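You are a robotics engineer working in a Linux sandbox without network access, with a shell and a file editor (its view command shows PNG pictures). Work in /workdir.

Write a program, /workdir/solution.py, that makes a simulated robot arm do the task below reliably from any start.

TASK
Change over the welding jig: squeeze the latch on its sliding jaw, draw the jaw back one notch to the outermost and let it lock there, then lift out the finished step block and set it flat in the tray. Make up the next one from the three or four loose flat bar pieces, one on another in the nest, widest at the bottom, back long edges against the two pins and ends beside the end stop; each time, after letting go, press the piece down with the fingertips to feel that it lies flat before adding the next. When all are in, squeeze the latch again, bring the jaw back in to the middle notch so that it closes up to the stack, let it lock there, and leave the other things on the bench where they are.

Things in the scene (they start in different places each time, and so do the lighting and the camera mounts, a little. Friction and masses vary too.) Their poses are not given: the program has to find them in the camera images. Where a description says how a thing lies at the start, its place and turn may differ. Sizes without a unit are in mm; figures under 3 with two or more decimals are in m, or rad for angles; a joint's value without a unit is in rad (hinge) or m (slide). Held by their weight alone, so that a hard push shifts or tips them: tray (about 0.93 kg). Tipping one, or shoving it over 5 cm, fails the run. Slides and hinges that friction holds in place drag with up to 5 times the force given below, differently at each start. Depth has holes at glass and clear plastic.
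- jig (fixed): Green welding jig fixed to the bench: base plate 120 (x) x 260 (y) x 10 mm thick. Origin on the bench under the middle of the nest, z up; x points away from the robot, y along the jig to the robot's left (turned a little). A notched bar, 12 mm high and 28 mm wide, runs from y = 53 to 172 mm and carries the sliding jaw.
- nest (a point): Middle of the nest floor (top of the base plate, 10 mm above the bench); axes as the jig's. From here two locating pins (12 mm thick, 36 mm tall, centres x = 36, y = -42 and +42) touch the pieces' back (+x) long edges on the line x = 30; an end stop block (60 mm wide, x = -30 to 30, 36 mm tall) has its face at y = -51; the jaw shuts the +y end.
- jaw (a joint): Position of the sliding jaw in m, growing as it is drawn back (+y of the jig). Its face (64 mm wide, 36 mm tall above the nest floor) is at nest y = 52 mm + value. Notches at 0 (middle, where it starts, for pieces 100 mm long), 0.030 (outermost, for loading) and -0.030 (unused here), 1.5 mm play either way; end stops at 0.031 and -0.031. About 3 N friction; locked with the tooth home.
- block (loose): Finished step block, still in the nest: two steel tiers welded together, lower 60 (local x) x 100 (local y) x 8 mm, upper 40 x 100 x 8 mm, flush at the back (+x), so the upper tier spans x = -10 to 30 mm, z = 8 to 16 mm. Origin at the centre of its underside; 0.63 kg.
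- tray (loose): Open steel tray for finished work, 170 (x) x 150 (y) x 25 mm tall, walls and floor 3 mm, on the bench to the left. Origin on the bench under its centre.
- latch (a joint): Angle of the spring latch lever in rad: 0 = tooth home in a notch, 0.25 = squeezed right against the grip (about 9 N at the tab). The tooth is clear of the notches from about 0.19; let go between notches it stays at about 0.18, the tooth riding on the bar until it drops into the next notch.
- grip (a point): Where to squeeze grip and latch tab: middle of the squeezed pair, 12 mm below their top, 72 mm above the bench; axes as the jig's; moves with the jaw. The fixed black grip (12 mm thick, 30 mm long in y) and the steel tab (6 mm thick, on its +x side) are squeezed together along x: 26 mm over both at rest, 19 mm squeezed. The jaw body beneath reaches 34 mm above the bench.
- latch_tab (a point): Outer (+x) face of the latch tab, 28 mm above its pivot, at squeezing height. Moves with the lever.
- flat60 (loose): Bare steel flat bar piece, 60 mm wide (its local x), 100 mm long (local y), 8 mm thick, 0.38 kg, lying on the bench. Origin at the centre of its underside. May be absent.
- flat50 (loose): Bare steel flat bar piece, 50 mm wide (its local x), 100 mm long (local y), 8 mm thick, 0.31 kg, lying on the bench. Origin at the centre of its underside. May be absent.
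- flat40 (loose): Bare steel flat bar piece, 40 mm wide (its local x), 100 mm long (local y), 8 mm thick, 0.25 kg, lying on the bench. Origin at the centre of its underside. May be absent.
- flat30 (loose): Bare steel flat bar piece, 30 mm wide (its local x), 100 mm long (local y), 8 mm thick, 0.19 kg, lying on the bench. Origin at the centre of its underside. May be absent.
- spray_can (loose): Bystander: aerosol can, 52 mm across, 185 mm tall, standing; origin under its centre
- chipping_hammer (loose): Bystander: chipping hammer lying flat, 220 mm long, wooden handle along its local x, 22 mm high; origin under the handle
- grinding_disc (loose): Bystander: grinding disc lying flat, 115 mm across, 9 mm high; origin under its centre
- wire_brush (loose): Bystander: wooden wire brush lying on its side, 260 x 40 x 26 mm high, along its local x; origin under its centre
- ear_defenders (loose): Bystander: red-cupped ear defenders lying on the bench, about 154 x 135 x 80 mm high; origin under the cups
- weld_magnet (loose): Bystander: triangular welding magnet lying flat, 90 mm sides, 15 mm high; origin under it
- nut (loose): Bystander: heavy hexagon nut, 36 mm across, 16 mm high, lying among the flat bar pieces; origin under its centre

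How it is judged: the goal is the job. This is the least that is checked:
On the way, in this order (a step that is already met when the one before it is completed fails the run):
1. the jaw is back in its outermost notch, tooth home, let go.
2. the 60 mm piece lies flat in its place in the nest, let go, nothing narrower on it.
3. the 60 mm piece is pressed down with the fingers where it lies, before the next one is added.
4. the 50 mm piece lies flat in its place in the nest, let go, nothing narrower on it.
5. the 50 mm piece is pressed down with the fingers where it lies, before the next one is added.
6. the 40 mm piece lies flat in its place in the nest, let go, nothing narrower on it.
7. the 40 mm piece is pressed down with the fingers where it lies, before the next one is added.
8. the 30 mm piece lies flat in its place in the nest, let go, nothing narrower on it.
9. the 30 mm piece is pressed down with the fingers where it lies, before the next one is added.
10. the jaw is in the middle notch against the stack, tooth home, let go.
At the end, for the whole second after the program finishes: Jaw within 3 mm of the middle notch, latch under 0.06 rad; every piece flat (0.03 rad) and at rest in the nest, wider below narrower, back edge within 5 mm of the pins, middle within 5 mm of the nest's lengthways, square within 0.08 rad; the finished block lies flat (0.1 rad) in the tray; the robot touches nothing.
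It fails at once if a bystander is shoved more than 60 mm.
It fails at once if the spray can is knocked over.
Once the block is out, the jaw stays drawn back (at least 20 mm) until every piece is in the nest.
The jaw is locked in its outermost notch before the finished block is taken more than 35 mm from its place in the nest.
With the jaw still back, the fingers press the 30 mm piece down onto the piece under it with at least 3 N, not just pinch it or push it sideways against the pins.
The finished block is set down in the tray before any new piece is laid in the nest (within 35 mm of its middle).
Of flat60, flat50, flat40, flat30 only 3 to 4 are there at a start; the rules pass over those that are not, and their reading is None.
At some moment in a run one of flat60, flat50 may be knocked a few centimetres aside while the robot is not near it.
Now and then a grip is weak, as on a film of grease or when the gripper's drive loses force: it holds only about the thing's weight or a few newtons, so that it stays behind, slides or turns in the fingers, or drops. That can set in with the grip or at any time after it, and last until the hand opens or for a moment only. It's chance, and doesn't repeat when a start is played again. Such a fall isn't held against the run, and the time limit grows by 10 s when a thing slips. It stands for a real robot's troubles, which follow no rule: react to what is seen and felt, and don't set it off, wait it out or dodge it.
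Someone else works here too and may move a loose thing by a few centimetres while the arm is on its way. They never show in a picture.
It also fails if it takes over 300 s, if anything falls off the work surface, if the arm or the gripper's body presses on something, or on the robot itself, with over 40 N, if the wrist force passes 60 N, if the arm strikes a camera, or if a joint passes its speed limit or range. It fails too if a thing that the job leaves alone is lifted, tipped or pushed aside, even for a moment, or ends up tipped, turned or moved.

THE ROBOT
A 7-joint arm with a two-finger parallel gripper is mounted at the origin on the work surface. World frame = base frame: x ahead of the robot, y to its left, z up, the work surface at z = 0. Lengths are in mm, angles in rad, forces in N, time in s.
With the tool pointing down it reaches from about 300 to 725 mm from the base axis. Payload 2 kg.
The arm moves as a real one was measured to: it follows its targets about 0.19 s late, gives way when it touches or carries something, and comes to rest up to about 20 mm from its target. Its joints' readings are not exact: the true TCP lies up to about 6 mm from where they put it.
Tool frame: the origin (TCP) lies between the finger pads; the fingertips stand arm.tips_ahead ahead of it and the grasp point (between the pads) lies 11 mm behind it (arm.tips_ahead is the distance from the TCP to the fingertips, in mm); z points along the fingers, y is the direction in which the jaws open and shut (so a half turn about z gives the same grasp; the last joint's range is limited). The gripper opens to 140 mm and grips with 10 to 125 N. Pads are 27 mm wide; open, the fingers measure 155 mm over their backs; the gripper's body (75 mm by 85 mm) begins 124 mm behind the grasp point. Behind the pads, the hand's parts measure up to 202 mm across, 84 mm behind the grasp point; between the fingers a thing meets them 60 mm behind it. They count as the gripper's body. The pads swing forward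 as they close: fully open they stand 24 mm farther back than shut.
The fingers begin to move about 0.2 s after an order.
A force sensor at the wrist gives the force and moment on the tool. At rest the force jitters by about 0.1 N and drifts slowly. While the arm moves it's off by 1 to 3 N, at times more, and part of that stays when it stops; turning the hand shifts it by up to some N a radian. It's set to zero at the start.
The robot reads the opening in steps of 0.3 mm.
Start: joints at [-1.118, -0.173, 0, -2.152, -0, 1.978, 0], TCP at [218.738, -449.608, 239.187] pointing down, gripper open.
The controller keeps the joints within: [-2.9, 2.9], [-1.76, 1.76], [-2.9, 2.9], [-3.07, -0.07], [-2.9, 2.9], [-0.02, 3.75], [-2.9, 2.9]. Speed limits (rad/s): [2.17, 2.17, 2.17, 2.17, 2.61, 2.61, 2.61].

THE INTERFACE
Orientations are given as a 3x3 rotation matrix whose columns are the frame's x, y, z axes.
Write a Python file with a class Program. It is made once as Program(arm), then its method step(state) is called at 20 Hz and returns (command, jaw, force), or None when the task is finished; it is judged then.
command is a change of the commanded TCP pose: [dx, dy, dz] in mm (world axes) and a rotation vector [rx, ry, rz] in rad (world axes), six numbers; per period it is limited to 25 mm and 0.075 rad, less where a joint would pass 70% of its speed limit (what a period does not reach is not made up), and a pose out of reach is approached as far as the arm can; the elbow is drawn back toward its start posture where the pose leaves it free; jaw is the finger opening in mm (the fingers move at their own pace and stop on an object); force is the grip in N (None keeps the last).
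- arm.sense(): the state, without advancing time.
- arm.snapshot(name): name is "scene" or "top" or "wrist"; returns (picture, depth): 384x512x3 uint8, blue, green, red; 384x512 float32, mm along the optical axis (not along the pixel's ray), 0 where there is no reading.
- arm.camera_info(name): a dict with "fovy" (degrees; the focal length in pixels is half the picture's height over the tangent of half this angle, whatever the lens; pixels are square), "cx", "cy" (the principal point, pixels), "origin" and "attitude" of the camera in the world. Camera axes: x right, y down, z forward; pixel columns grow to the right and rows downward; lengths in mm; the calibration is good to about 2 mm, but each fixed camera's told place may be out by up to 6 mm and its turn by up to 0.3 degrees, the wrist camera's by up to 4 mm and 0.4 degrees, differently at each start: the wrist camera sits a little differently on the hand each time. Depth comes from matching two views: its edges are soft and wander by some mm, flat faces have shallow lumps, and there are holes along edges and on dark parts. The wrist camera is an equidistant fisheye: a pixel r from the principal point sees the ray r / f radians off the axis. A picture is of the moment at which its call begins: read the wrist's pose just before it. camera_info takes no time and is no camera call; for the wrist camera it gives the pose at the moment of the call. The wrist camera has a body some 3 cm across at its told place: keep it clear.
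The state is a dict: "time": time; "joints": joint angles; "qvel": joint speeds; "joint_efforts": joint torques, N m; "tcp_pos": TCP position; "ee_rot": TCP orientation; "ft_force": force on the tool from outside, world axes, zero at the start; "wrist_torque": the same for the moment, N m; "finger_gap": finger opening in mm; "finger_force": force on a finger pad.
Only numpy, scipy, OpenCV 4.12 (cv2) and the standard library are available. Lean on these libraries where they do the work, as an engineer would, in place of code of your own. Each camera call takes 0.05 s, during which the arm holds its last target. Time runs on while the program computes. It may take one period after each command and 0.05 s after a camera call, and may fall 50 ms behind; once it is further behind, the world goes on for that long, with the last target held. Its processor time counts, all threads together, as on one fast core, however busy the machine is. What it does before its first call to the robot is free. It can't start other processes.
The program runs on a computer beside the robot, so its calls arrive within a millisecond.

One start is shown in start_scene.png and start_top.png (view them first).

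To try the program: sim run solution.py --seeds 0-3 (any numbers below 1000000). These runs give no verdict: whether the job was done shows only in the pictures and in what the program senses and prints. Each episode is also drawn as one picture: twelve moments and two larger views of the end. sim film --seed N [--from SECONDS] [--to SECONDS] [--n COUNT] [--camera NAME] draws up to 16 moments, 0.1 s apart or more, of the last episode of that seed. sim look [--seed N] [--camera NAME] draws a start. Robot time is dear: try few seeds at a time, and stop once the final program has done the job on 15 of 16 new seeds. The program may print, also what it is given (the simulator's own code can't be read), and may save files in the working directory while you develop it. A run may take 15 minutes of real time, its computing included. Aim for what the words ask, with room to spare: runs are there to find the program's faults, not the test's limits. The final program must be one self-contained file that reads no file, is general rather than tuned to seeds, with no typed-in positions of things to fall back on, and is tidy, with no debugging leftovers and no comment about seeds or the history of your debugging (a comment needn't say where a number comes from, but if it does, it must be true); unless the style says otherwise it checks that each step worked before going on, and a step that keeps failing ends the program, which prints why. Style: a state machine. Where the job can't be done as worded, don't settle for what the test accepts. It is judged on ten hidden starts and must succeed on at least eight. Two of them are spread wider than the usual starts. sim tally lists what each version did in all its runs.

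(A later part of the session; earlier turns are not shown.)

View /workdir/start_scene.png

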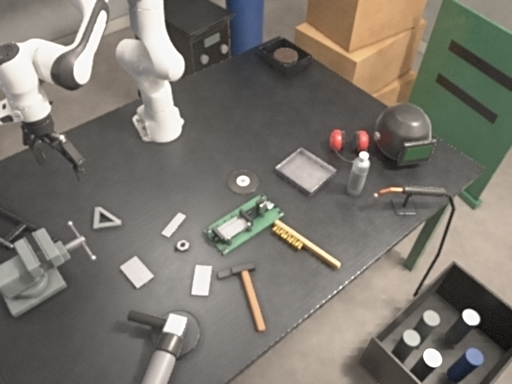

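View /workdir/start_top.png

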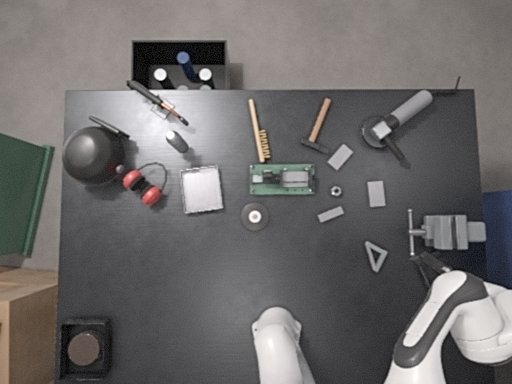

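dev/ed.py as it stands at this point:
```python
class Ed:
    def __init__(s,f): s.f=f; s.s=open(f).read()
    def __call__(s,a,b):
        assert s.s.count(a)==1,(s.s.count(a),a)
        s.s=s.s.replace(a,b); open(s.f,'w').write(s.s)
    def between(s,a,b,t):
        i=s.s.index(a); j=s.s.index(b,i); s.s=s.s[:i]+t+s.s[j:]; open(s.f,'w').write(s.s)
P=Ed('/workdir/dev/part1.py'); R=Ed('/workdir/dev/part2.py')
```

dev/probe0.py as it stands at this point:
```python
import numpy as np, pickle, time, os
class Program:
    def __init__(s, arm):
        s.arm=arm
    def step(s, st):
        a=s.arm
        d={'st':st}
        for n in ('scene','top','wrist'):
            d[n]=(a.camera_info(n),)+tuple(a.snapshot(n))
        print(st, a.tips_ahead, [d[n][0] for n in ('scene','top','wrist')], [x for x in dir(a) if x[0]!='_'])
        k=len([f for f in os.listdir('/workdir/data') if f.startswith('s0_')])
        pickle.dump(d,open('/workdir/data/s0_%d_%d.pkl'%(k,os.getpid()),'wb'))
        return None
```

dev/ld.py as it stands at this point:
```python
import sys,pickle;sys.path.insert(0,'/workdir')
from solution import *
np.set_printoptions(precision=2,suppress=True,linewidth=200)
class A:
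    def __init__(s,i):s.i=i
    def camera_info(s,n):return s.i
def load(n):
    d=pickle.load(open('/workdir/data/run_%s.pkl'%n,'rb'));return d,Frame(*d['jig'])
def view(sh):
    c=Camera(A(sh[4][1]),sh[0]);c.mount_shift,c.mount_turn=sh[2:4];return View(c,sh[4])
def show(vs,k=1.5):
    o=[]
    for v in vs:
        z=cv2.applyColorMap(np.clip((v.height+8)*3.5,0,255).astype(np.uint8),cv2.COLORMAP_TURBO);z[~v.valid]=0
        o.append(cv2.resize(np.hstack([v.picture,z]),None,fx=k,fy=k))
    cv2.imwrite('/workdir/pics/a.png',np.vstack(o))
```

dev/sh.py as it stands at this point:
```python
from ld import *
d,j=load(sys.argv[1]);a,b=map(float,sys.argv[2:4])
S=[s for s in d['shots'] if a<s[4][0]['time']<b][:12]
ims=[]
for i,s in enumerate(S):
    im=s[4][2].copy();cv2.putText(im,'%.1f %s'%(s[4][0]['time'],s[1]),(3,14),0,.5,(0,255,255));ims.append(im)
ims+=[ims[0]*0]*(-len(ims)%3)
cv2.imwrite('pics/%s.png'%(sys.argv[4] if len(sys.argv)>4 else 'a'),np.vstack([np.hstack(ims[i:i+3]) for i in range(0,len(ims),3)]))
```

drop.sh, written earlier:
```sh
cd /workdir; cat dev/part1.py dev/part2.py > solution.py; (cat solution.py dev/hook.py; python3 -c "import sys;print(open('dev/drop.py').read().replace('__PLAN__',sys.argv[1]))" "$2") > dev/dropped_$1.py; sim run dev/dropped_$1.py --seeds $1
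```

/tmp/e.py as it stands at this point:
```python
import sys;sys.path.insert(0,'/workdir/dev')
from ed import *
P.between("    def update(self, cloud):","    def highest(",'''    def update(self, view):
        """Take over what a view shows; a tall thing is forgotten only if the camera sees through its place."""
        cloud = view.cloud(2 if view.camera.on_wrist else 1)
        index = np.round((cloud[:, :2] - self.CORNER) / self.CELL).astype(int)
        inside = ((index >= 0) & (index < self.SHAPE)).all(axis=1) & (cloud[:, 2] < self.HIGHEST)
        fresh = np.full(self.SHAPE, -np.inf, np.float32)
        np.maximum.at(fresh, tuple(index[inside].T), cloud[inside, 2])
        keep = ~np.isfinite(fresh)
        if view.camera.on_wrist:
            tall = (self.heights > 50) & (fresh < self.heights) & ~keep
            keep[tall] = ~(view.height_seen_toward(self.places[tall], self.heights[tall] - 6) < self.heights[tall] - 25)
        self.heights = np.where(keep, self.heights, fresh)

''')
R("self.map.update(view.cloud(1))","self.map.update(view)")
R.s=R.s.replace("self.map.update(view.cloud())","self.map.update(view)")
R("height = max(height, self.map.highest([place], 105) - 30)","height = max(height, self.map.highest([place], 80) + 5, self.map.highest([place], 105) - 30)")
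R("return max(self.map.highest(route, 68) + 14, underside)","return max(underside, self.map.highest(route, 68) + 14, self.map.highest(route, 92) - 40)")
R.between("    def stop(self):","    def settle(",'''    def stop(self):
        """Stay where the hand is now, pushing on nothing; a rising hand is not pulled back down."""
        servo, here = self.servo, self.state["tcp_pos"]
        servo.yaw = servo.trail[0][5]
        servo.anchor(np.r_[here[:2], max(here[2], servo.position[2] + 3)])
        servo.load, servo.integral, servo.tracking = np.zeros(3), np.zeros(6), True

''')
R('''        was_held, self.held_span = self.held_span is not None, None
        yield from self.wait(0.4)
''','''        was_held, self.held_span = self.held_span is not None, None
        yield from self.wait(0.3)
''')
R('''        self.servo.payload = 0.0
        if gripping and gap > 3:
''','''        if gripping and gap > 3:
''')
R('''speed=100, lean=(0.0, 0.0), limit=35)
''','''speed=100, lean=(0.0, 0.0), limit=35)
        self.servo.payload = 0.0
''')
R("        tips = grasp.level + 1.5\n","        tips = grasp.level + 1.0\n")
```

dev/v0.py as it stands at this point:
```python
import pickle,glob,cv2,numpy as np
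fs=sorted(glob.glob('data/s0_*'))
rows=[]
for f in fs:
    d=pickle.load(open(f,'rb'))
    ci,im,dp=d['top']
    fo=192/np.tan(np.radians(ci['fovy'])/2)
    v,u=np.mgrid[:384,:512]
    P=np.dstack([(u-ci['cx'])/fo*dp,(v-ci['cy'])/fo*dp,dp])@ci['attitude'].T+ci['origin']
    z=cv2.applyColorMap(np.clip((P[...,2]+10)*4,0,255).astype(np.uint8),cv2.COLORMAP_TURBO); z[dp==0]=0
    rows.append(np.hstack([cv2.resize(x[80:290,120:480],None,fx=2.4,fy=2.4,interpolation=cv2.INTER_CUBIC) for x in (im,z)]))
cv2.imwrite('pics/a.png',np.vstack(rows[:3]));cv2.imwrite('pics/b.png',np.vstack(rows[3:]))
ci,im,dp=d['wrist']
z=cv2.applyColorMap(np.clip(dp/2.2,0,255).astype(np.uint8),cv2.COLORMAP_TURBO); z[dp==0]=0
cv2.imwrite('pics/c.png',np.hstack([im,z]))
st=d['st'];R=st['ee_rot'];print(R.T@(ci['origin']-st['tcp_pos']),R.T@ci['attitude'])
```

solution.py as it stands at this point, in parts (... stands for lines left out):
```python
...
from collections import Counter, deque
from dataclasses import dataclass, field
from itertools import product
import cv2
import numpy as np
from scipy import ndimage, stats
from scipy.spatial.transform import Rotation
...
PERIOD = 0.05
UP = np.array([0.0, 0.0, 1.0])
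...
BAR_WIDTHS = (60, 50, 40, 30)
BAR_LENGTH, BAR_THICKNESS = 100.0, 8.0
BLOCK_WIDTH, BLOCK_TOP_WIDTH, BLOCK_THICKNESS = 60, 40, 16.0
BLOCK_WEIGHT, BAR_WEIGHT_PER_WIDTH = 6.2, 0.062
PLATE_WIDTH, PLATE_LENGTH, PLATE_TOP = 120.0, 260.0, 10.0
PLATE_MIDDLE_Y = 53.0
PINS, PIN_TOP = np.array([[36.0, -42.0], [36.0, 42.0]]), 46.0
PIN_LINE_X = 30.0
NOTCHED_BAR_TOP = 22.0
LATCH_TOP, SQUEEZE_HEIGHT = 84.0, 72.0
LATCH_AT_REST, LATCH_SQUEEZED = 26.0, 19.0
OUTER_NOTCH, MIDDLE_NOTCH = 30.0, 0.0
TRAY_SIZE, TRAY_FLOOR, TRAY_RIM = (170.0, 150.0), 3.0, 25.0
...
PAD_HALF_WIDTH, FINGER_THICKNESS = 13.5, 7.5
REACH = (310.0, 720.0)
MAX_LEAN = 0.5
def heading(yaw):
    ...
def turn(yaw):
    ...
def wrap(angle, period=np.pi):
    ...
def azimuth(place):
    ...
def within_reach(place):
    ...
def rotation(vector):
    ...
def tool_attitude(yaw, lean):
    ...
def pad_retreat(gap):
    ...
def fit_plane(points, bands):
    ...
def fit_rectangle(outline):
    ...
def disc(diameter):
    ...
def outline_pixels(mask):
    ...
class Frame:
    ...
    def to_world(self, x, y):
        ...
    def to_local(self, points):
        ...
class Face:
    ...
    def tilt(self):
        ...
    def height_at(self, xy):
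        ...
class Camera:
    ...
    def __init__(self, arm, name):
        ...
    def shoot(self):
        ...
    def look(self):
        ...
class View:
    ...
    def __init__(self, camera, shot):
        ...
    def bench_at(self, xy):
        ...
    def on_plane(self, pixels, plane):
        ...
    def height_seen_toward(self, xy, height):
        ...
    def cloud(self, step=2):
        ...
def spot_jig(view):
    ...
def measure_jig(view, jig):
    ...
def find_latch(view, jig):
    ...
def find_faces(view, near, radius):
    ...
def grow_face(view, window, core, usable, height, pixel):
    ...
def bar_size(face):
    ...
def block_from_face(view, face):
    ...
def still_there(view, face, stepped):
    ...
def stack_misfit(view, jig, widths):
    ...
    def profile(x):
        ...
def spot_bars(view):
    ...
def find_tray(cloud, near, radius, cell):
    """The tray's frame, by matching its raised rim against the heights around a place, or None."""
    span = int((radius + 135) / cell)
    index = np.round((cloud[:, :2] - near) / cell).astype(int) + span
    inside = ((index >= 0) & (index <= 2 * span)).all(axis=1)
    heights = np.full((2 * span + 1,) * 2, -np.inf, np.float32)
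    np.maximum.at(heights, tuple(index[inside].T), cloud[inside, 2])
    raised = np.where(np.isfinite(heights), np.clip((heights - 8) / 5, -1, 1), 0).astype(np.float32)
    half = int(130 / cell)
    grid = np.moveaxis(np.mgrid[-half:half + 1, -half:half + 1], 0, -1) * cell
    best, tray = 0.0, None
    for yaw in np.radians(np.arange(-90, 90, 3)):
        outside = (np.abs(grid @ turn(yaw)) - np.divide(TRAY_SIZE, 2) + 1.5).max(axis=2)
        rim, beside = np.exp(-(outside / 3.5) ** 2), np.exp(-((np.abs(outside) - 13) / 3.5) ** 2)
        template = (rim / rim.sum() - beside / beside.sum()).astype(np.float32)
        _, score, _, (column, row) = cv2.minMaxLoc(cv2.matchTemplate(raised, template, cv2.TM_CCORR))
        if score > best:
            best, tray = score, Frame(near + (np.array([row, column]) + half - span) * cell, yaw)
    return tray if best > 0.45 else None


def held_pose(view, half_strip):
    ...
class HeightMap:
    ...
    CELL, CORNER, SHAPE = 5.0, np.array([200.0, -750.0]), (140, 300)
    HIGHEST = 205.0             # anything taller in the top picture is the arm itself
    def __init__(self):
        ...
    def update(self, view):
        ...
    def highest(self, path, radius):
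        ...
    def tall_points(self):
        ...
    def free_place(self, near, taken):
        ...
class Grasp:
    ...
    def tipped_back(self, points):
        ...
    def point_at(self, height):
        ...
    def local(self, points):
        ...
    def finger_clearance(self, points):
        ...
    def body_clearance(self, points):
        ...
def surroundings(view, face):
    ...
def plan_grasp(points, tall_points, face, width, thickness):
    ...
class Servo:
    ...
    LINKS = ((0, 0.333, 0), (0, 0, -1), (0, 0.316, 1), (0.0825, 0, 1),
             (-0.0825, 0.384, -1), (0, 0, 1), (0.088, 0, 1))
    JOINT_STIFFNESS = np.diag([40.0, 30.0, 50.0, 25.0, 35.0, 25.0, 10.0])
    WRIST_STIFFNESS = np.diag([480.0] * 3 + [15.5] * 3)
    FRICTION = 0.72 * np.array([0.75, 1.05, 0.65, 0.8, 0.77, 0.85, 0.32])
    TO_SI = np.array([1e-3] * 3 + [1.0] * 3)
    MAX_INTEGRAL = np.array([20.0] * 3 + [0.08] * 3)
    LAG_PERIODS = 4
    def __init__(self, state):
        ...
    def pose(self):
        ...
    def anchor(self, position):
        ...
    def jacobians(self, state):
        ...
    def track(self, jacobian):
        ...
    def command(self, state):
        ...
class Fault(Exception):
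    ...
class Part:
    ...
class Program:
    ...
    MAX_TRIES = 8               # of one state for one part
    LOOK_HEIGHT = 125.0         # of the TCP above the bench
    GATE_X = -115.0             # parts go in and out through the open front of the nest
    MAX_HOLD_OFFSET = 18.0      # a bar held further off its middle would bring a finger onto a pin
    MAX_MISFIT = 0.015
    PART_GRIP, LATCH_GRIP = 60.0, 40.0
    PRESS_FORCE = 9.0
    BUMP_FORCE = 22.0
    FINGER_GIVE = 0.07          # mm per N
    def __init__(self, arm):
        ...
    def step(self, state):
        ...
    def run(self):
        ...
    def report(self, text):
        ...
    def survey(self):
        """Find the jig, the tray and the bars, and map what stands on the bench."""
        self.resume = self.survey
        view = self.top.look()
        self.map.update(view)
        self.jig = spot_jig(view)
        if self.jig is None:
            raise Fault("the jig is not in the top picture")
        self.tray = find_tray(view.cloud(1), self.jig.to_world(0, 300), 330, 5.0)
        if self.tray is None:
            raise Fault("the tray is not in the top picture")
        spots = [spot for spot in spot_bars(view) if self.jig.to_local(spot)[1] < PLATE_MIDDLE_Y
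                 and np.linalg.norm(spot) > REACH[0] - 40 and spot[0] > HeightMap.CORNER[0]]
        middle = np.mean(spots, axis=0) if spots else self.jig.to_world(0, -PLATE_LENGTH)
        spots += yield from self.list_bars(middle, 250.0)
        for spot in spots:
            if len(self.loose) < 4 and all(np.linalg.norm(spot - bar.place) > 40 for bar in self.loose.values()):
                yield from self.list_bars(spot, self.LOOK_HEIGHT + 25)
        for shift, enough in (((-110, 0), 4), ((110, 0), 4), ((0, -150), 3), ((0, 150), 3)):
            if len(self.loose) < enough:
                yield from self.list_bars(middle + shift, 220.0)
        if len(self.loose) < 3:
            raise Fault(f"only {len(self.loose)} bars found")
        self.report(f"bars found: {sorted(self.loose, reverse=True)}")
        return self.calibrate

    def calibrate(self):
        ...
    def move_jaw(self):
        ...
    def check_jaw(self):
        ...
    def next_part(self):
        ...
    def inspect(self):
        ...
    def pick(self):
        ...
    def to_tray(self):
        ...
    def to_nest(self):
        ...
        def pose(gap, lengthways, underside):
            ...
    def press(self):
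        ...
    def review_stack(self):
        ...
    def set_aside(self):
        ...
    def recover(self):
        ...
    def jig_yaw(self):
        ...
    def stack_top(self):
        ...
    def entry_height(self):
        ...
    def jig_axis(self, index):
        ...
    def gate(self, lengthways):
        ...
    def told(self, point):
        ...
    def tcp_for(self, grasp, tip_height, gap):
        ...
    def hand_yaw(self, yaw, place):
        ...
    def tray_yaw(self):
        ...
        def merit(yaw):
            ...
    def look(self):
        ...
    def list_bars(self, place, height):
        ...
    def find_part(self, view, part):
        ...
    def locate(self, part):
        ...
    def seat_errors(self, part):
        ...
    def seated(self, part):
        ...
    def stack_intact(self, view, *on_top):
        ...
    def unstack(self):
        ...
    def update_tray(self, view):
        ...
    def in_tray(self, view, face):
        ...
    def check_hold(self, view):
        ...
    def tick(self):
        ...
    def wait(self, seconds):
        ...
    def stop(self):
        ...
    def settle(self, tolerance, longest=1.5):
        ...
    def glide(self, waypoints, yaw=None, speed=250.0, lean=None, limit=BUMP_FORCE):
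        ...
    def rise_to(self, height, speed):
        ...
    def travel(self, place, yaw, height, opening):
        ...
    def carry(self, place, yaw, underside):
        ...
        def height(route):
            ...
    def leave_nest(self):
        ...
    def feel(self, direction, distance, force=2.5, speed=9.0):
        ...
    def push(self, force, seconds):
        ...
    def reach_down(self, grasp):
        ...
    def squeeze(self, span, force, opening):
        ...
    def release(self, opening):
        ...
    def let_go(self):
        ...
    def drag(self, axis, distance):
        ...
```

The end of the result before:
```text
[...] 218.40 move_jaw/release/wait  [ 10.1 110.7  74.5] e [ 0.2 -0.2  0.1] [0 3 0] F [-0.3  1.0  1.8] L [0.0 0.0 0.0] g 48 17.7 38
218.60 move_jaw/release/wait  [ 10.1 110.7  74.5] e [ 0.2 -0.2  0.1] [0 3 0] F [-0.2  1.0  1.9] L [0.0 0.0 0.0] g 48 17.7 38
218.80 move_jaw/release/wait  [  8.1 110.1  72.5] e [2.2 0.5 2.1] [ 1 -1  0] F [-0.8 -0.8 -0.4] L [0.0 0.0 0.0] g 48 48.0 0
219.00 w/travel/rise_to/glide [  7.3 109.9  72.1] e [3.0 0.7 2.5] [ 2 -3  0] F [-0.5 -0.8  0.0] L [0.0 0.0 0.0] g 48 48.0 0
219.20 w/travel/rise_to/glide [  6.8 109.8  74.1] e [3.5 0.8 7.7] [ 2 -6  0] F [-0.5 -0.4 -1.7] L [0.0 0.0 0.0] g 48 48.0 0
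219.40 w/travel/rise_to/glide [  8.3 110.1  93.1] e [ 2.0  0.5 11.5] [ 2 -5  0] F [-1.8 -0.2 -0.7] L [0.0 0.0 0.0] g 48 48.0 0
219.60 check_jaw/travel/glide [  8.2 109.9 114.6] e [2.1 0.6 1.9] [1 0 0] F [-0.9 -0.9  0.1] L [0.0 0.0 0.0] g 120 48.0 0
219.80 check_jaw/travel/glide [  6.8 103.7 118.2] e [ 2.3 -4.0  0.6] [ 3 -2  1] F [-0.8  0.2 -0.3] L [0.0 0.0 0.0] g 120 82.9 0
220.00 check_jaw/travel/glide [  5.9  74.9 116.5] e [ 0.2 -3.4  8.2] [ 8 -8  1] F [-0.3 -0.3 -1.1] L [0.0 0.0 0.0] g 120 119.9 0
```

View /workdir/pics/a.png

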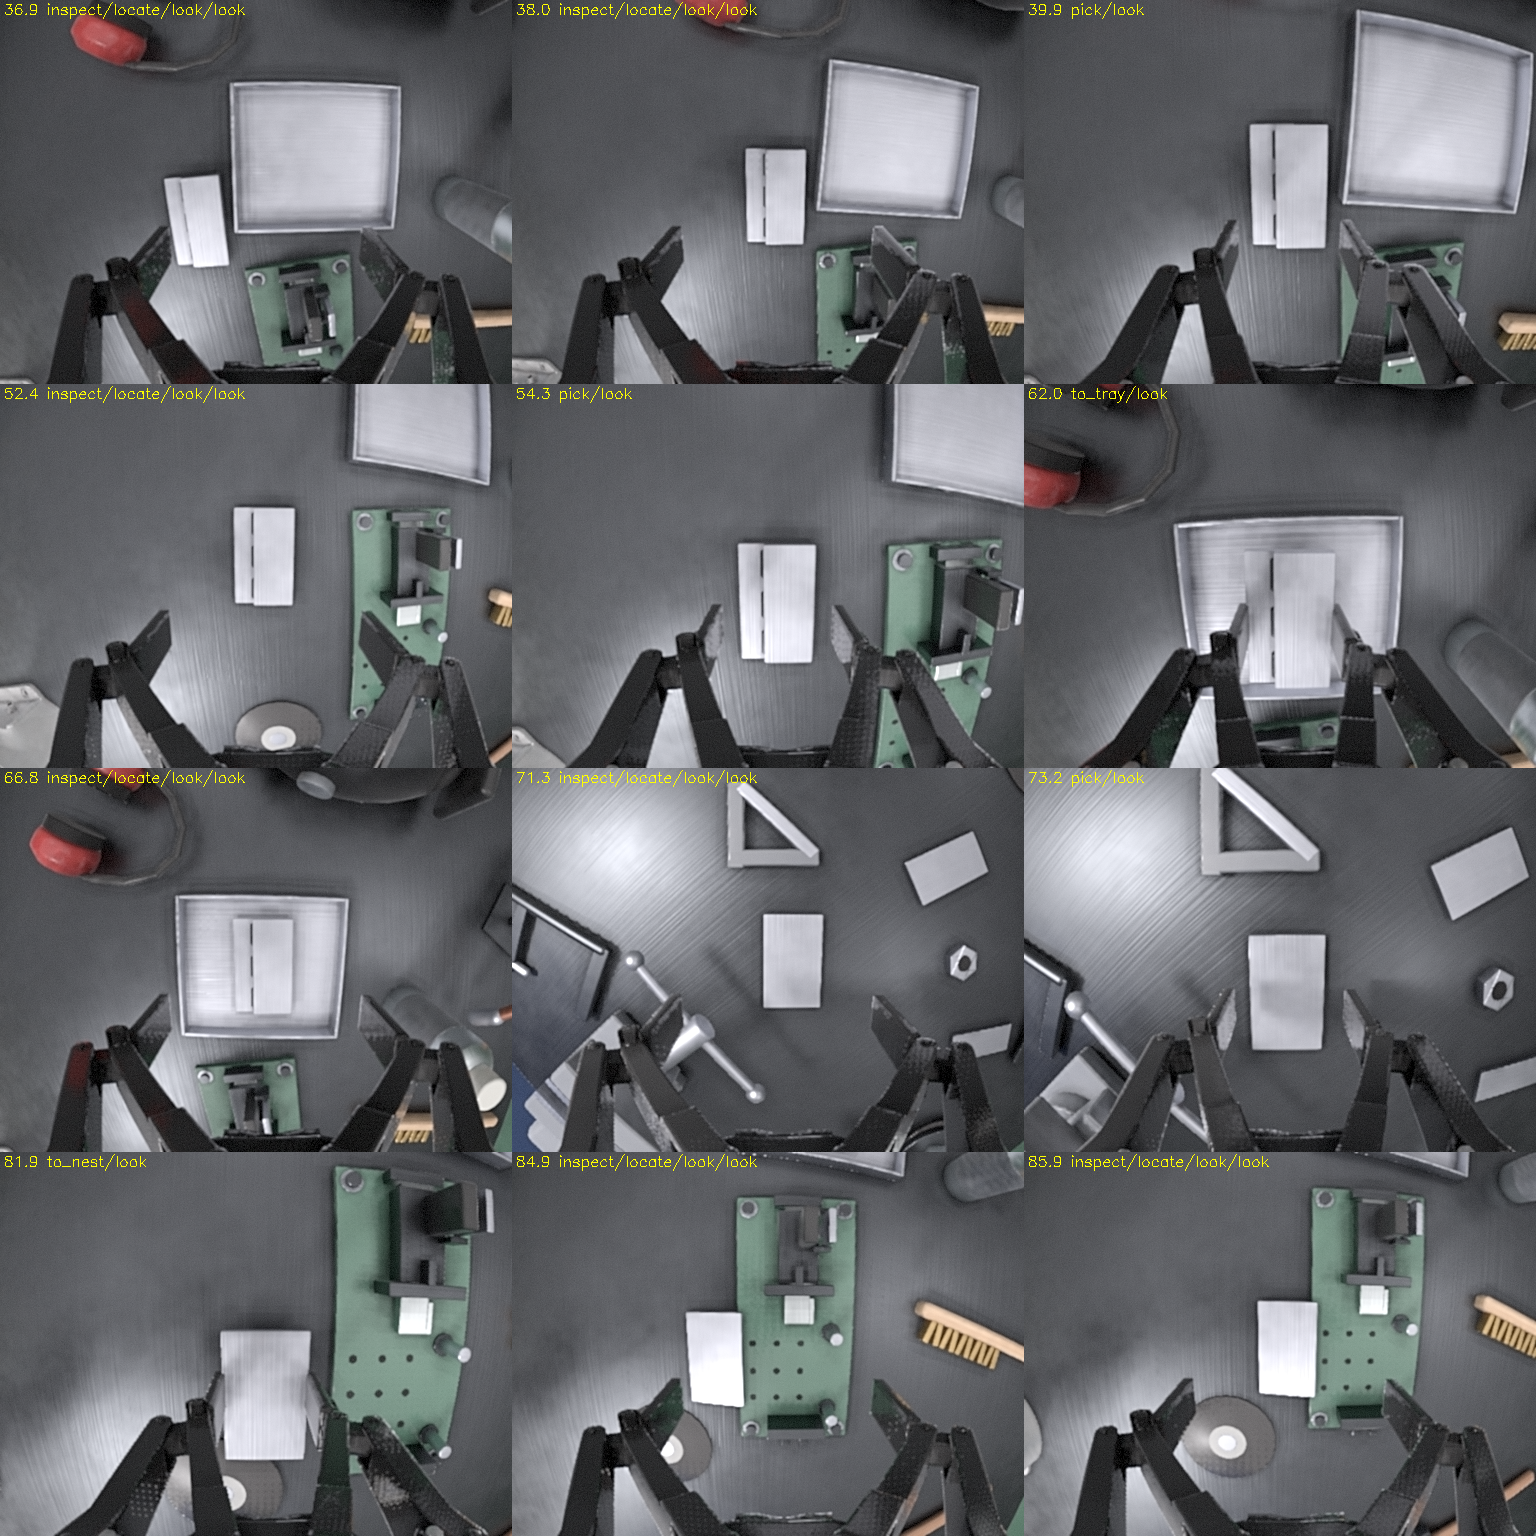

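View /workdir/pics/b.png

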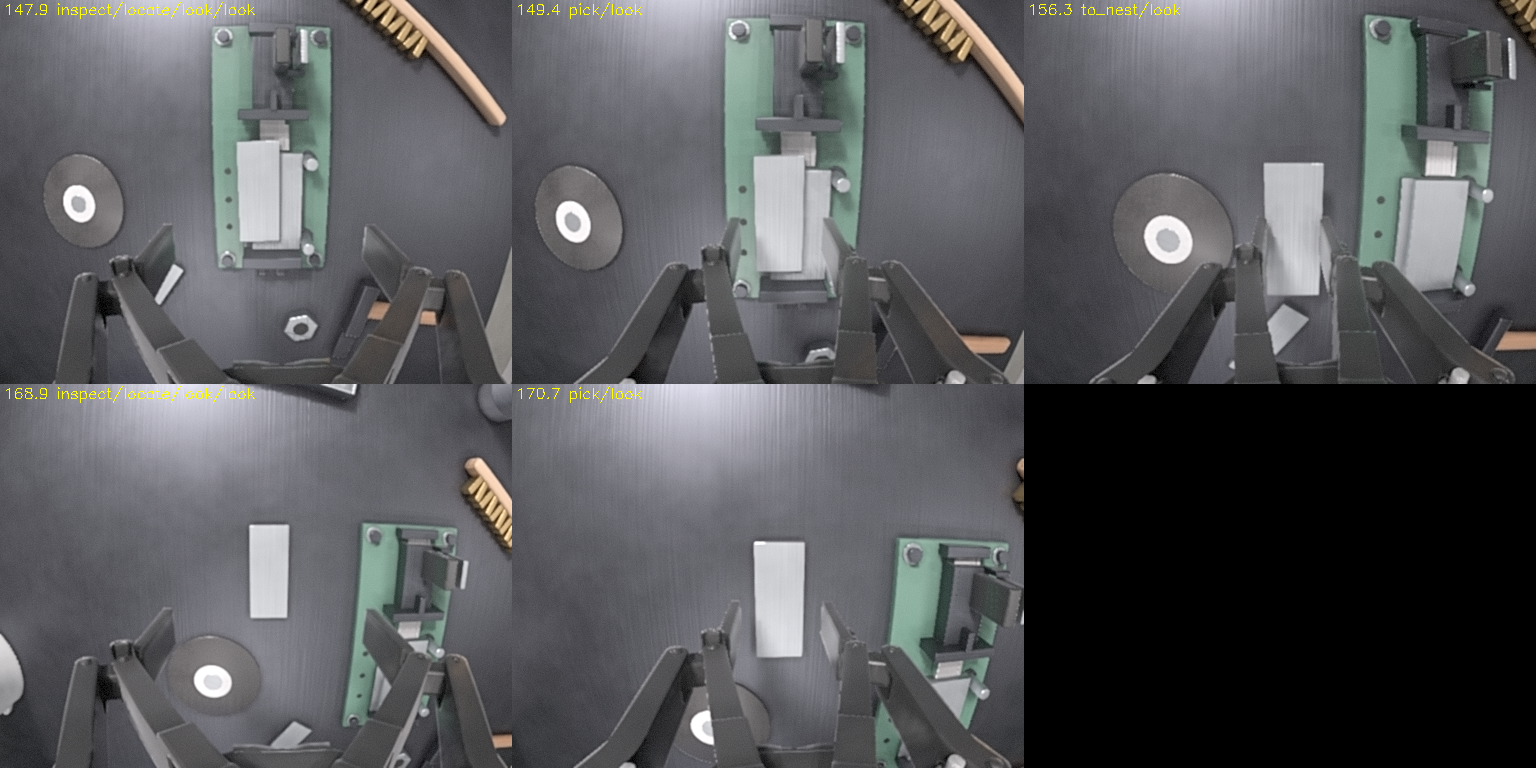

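```bash
cd /workdir; cat > /tmp/e.py <<'E'
import sys;sys.path.insert(0,'/workdir/dev')
from ed import *
R("""        self.tray = find_tray(view.cloud(1), self.jig.to_world(0, 300), 330, 5.0)
""","""        cloud = view.cloud(1)
        self.tray = find_tray(cloud[cloud[:, 0] > HeightMap.CORNER[0]], self.jig.to_world(0, 350), 380, 5.0)
""")
E
python3 /tmp/e.py
cat >> dev/drop.py <<'E'
    def drag(s,axis,distance):
        s._n=getattr(s,'_n',0)+1
        if s.MISS and s._n in (1,3): distance-=np.sign(distance)*4; print('   MISS')
        yield from _Q.drag(s,axis,distance)
    MISS = any(c=='miss' for k,c in PLAN); PLAN=[p for p in PLAN if p[1]!='miss']
E
bash dev/drop.sh 4 "[(0,'miss'),(-1,'max(abs(tx)-85,abs(ty)-75)<18'),(2,'w==\"to_nest/glide\" and x>-52'),(3,'w==\"to_nest/glide\" and x>-35')]" &
sleep 2; bash dev/drop.sh 2 "[(-1,'max(abs(tx)-85,abs(ty)-75)<45'),(0,'w==\"to_nest/carry/glide\"'),(1,'w==\"to_nest/glide\" and x>-42'),(3,'w==\"to_nest/glide\" and x>-50')]"; wait
rm data/s0_*; sed -i '/print(/d' dev/probe0.py; sim run dev/probe0.py --seeds 100-129 | tail -1
cat > dev/t8.py <<'E'
from ld import *
import glob,solution,re
src=open('/workdir/solution.py').read().replace("return tray if best > 0.45 else None","return tray, best");exec(src)
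ims=[]
for f in sorted(glob.glob('data/s0_*')):
    d=pickle.load(open(f,'rb'));v=View(Camera(A(d['top'][0]),'top'),(d['st'],*d['top']));j=spot_jig(v);c=v.cloud(1)
    t,b=find_tray(c[c[:,0]>200],j.to_world(0,350),380,5.)
    sp=[s for s in spot_bars(v) if j.to_local(s)[1]<53 and np.linalg.norm(s)>270 and s[0]>200]
    print(j.origin.round(),'%.2f'%j.yaw,(v.green&(abs(v.height-10)<14)).sum(),t.origin.round(),'%.2f %.2f'%(t.yaw,b),len(sp),np.array(sp).round().astype(int).tolist())
    ims.append(v.picture[80:300,110:470])
cv2.imwrite('pics/c.png',np.vstack([np.hstack(ims[i:i+5]) for i in range(0,30,5)]))
E
python3 dev/t8.py
```

View /workdir/pics/c.png

```text
seed 2: ran (105.21 s, 0.21 s of it while the program computed)
  peaks (forces smoothed over 0.04 s; joint_speed as a share of its limit): {'wrist_N': 12.8, 'joint_speed': 0.48}; upsets: ['flat60 was moved 19 mm at 3.6 s', 'flat50 knocked at 58.8 s']
  printed:
    [  2.2 s] bars found: [60, 50, 40, 30]
    [ 18.0 s] jaw at 29.5 mm, latch home
       DROP 29.6 max(abs(tx)-85,abs(ty)-75)<45
    [ 30.1 s] block, to_tray: the part slipped in the fingers
    [ 38.6 s] block, inspect: the part cannot be found
    [ 47.9 s] block, inspect: the part cannot be found
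    [ 57.2 s] block, inspect: the part cannot be found
    [ 66.5 s] block, inspect: the part cannot be found
    [ 75.8 s] block, inspect: the part cannot be found
    [ 85.1 s] block, inspect: the part cannot be found
    [ 94.4 s] block, inspect: the part cannot be found
    [103.7 s] block, inspect: the part cannot be found
    [103.7 s] giving up on block: recover has been tried 8 times (last fault: the part cannot be found)
    /workdir/data/run_470_-92.pkl [-2.9 -1.3  0. ] [-0.002  -0.0005  0.    ]
seed 2 drawn, picture: /workdir/pics/film_23_2.png
1 run
seed 4: ran (190.07 s, 0.28 s of it while the program computed)
  peaks (forces smoothed over 0.04 s; joint_speed as a share of its limit): {'wrist_N': 9.95, 'joint_speed': 0.48}
  printed:
    [  2.4 s] bars found: [60, 50, 40, 30]
       MISS
    [ 18.0 s] jaw at 26.8 mm, latch not home
    [ 25.7 s] jaw at 31.7 mm, latch home
       DROP 36.5 max(abs(tx)-85,abs(ty)-75)<18
    [ 37.1 s] block, to_tray: the part slipped in the fingers
    [ 38.8 s] the block lies flat in the tray
    [ 61.5 s] flat60 pressed with 10.2 N, -0.9 mm from its flat height
    [ 63.0 s] flat60 is in: -0.7 mm from the pins, -0.6 mm along, 0.005 rad askew
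    [ 83.5 s] flat50 pressed with 10.1 N, -0.7 mm from its flat height
    [ 84.9 s] flat50 is in: -0.2 mm from the pins, -2.4 mm along, 0.006 rad askew
       DROP 96.5 w=="to_nest/glide" and x>-52
    [ 97.0 s] flat40, to_nest: the part slipped in the fingers
    [132.9 s] flat40 pressed with 9.1 N, -0.6 mm from its flat height
    [134.2 s] flat40 is in: 0.1 mm from the pins, -2.4 mm along, 0.002 rad askew
       DROP 148.0 w=="to_nest/glide" and x>-35
    [148.6 s] flat30, to_nest: the part slipped in the fingers
    [170.4 s] flat30 pressed with 9.4 N, -0.4 mm from its flat height
    [171.7 s] flat30 is in: -0.0 mm from the pins, -2.4 mm along, -0.001 rad askew
       MISS
    [180.9 s] jaw at 4.8 mm, latch not home
    [188.6 s] jaw at -0.0 mm, latch home
    [188.6 s] done
    /workdir/data/run_466_50.pkl [ 1.5 -1.2  0. ] [ 0.0024 -0.0027  0.    ]
seed 4 drawn, picture: /workdir/pics/film_22_4.png
1 run
30 run
[456. 165.] -0.02 1072 [503. 485.] -0.10 1.09 3 [[510, -334], [491, -444], [478, -229]]
[519.  28.] 0.02 962 [376. 318.] 0.21 1.06 4 [[621, -306], [551, -444], [497, -128], [402, -352]]
[460. -26.] -0.02 1146 [488. 364.] 0.10 0.89 3 [[629, -170], [577, -348], [477, -457]]
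[469. -89.] -0.04 1195 [497. 401.] -0.05 1.10 4 [[642, -121], [610, -343], [442, -260], [405, -395]]
[542. 115.] -0.01 1076 [344. 410.] 0.05 1.00 3 [[583, -332], [505, -404], [424, -189]]
[600.  22.] -0.06 1168 [528. 322.] 0.00 1.05 3 [[569, -427], [445, -160], [418, -480]]
[542. 100.] -0.02 947 [359. 325.] -0.16 1.05 4 [[663, -158], [564, -88], [510, -325], [415, -429]]
[516. -19.] 0.09 1006 [521. 419.] -0.16 1.20 4 [[557, -259], [506, -189], [468, -440], [415, -368]]
[512. 101.] -0.13 1235 [341. 388.] -0.10 1.10 3 [[544, -116], [403, -405], [363, -220]]
[570.  28.] -0.06 1103 [445. 368.] -0.21 1.01 4 [[619, -146], [557, -338], [449, -240], [426, -110]]
[450. -10.] -0.00 1066 [517. 285.] 0.00 0.99 4 [[604, -322], [511, -170], [483, -381], [413, -144]]
[620.   3.] -0.07 1109 [394. 432.] -0.21 1.19 3 [[579, -152], [552, -267], [398, -306]]
[526. -29.] -0.05 1122 [319. 271.] 0.10 1.06 4 [[698, -109], [636, -281], [488, -400], [345, -244]]
[609.  64.] 0.03 1063 [383. 309.] 0.16 1.01 3 [[677, -250], [574, -358], [550, -110]]
[657.  40.] -0.17 1072 [362. 380.] -0.10 1.01 4 [[659, -261], [604, -150], [492, -449], [421, -305]]
[594. 101.] -0.18 859 [387. 400.] -0.10 0.99 5 [[614, -66], [517, -231], [474, -414], [406, -144], [264, -405]]
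[537. 139.] -0.01 1202 [455. 449.] -0.16 1.21 3 [[533, -407], [444, -210], [400, -421]]
[564. -61.] 0.06 1056 [417. 354.] 0.05 1.04 3 [[563, -307], [400, -250], [348, -343]]
[551. -64.] 0.08 1048 [404. 245.] -0.21 0.91 4 [[700, -175], [591, -309], [502, -379], [358, -277]]
[499.  12.] 0.06 1068 [387. 446.] -0.16 1.16 4 [[687, -85], [589, -226], [414, -295], [329, -355]]
[617.  35.] -0.12 966 [404. 472.] -0.10 1.16 5 [[532, -159], [512, -431], [464, -240], [392, -429], [312, -340]]
[561.  65.] 0.07 1028 [502. 439.] 0.26 1.21 4 [[666, -260], [509, -191], [461, -91], [443, -417]]
[575. -26.] -0.02 995 [398. 323.] 0.10 1.00 4 [[529, -213], [533, -339], [460, -445], [443, -106]]
[546.  82.] 0.07 1273 [488. 391.] -0.10 1.30 3 [[690, -172], [508, -220], [386, -335]]
[551.  93.] -0.09 994 [377. 291.] 0.10 0.96 3 [[565, -303], [491, -131], [487, -415]]
[589. -52.] 0.07 1185 [506. 367.] 0.00 0.97 3 [[609, -366], [528, -243], [333, -267]]
[510.  83.] 0.02 983 [516. 468.] 0.00 1.14 3 [[676, -124], [489, -246], [348, -282]]
[450. -63.] -0.17 1150 [535. 252.] 0.16 0.90 4 [[580, -196], [507, -368], [413, -226], [375, -424]]
[544. -10.] -0.08 1029 [463. 344.] -0.10 1.09 5 [[564, -370], [519, -200], [403, -266], [326, -326], [271, -402]]
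[454. 117.] -0.21 1157 [381. 454.] -0.10 1.14 5 [[667, -138], [519, -339], [481, -241], [467, -121], [266, -404]]
```

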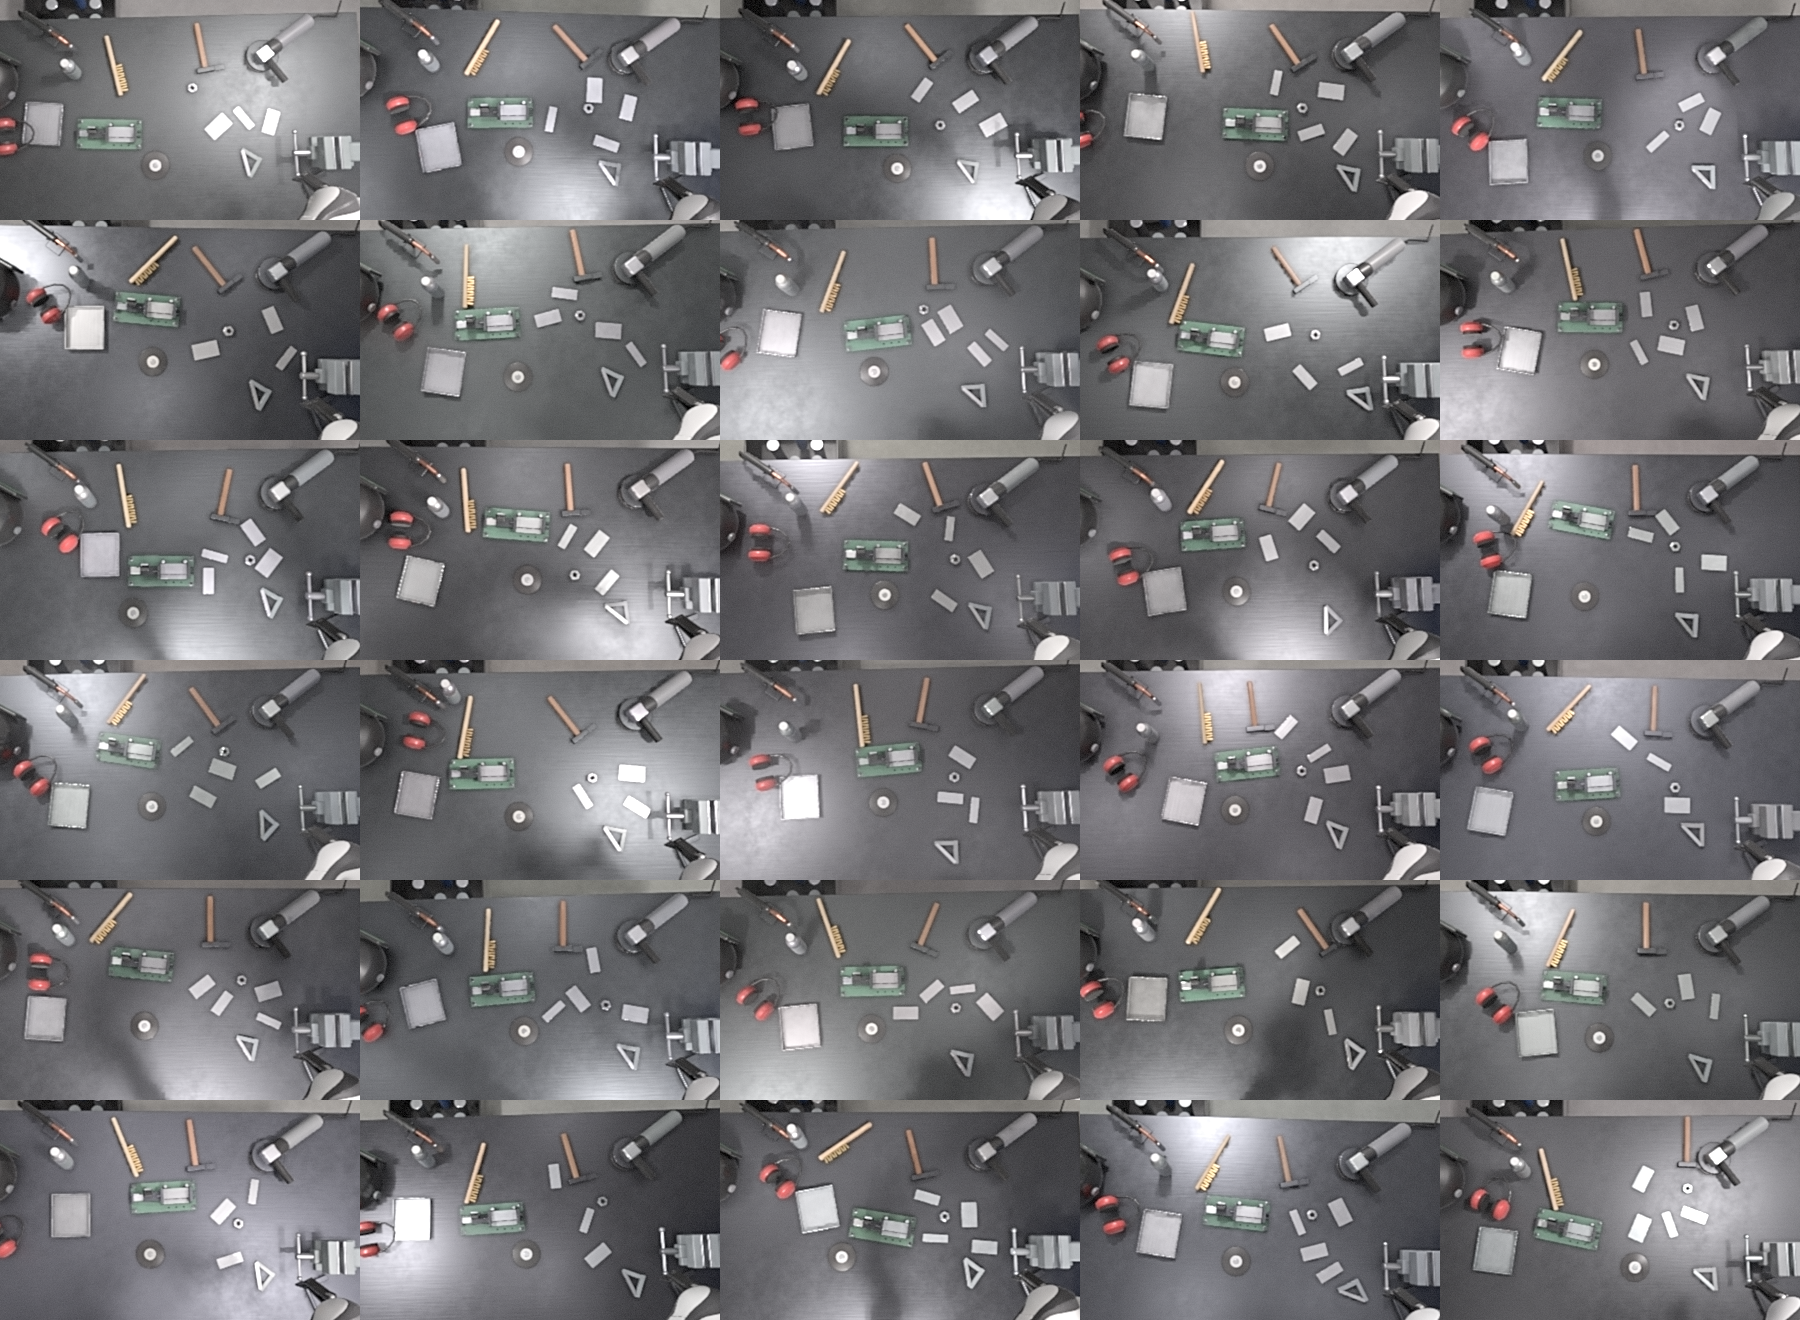

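```bash
cd /workdir; python3 dev/sh.py 470_-92 30 40; python3 dev/sh.py 466_50 97 120 b
```

View /workdir/pics/a.png

View /workdir/pics/b.png

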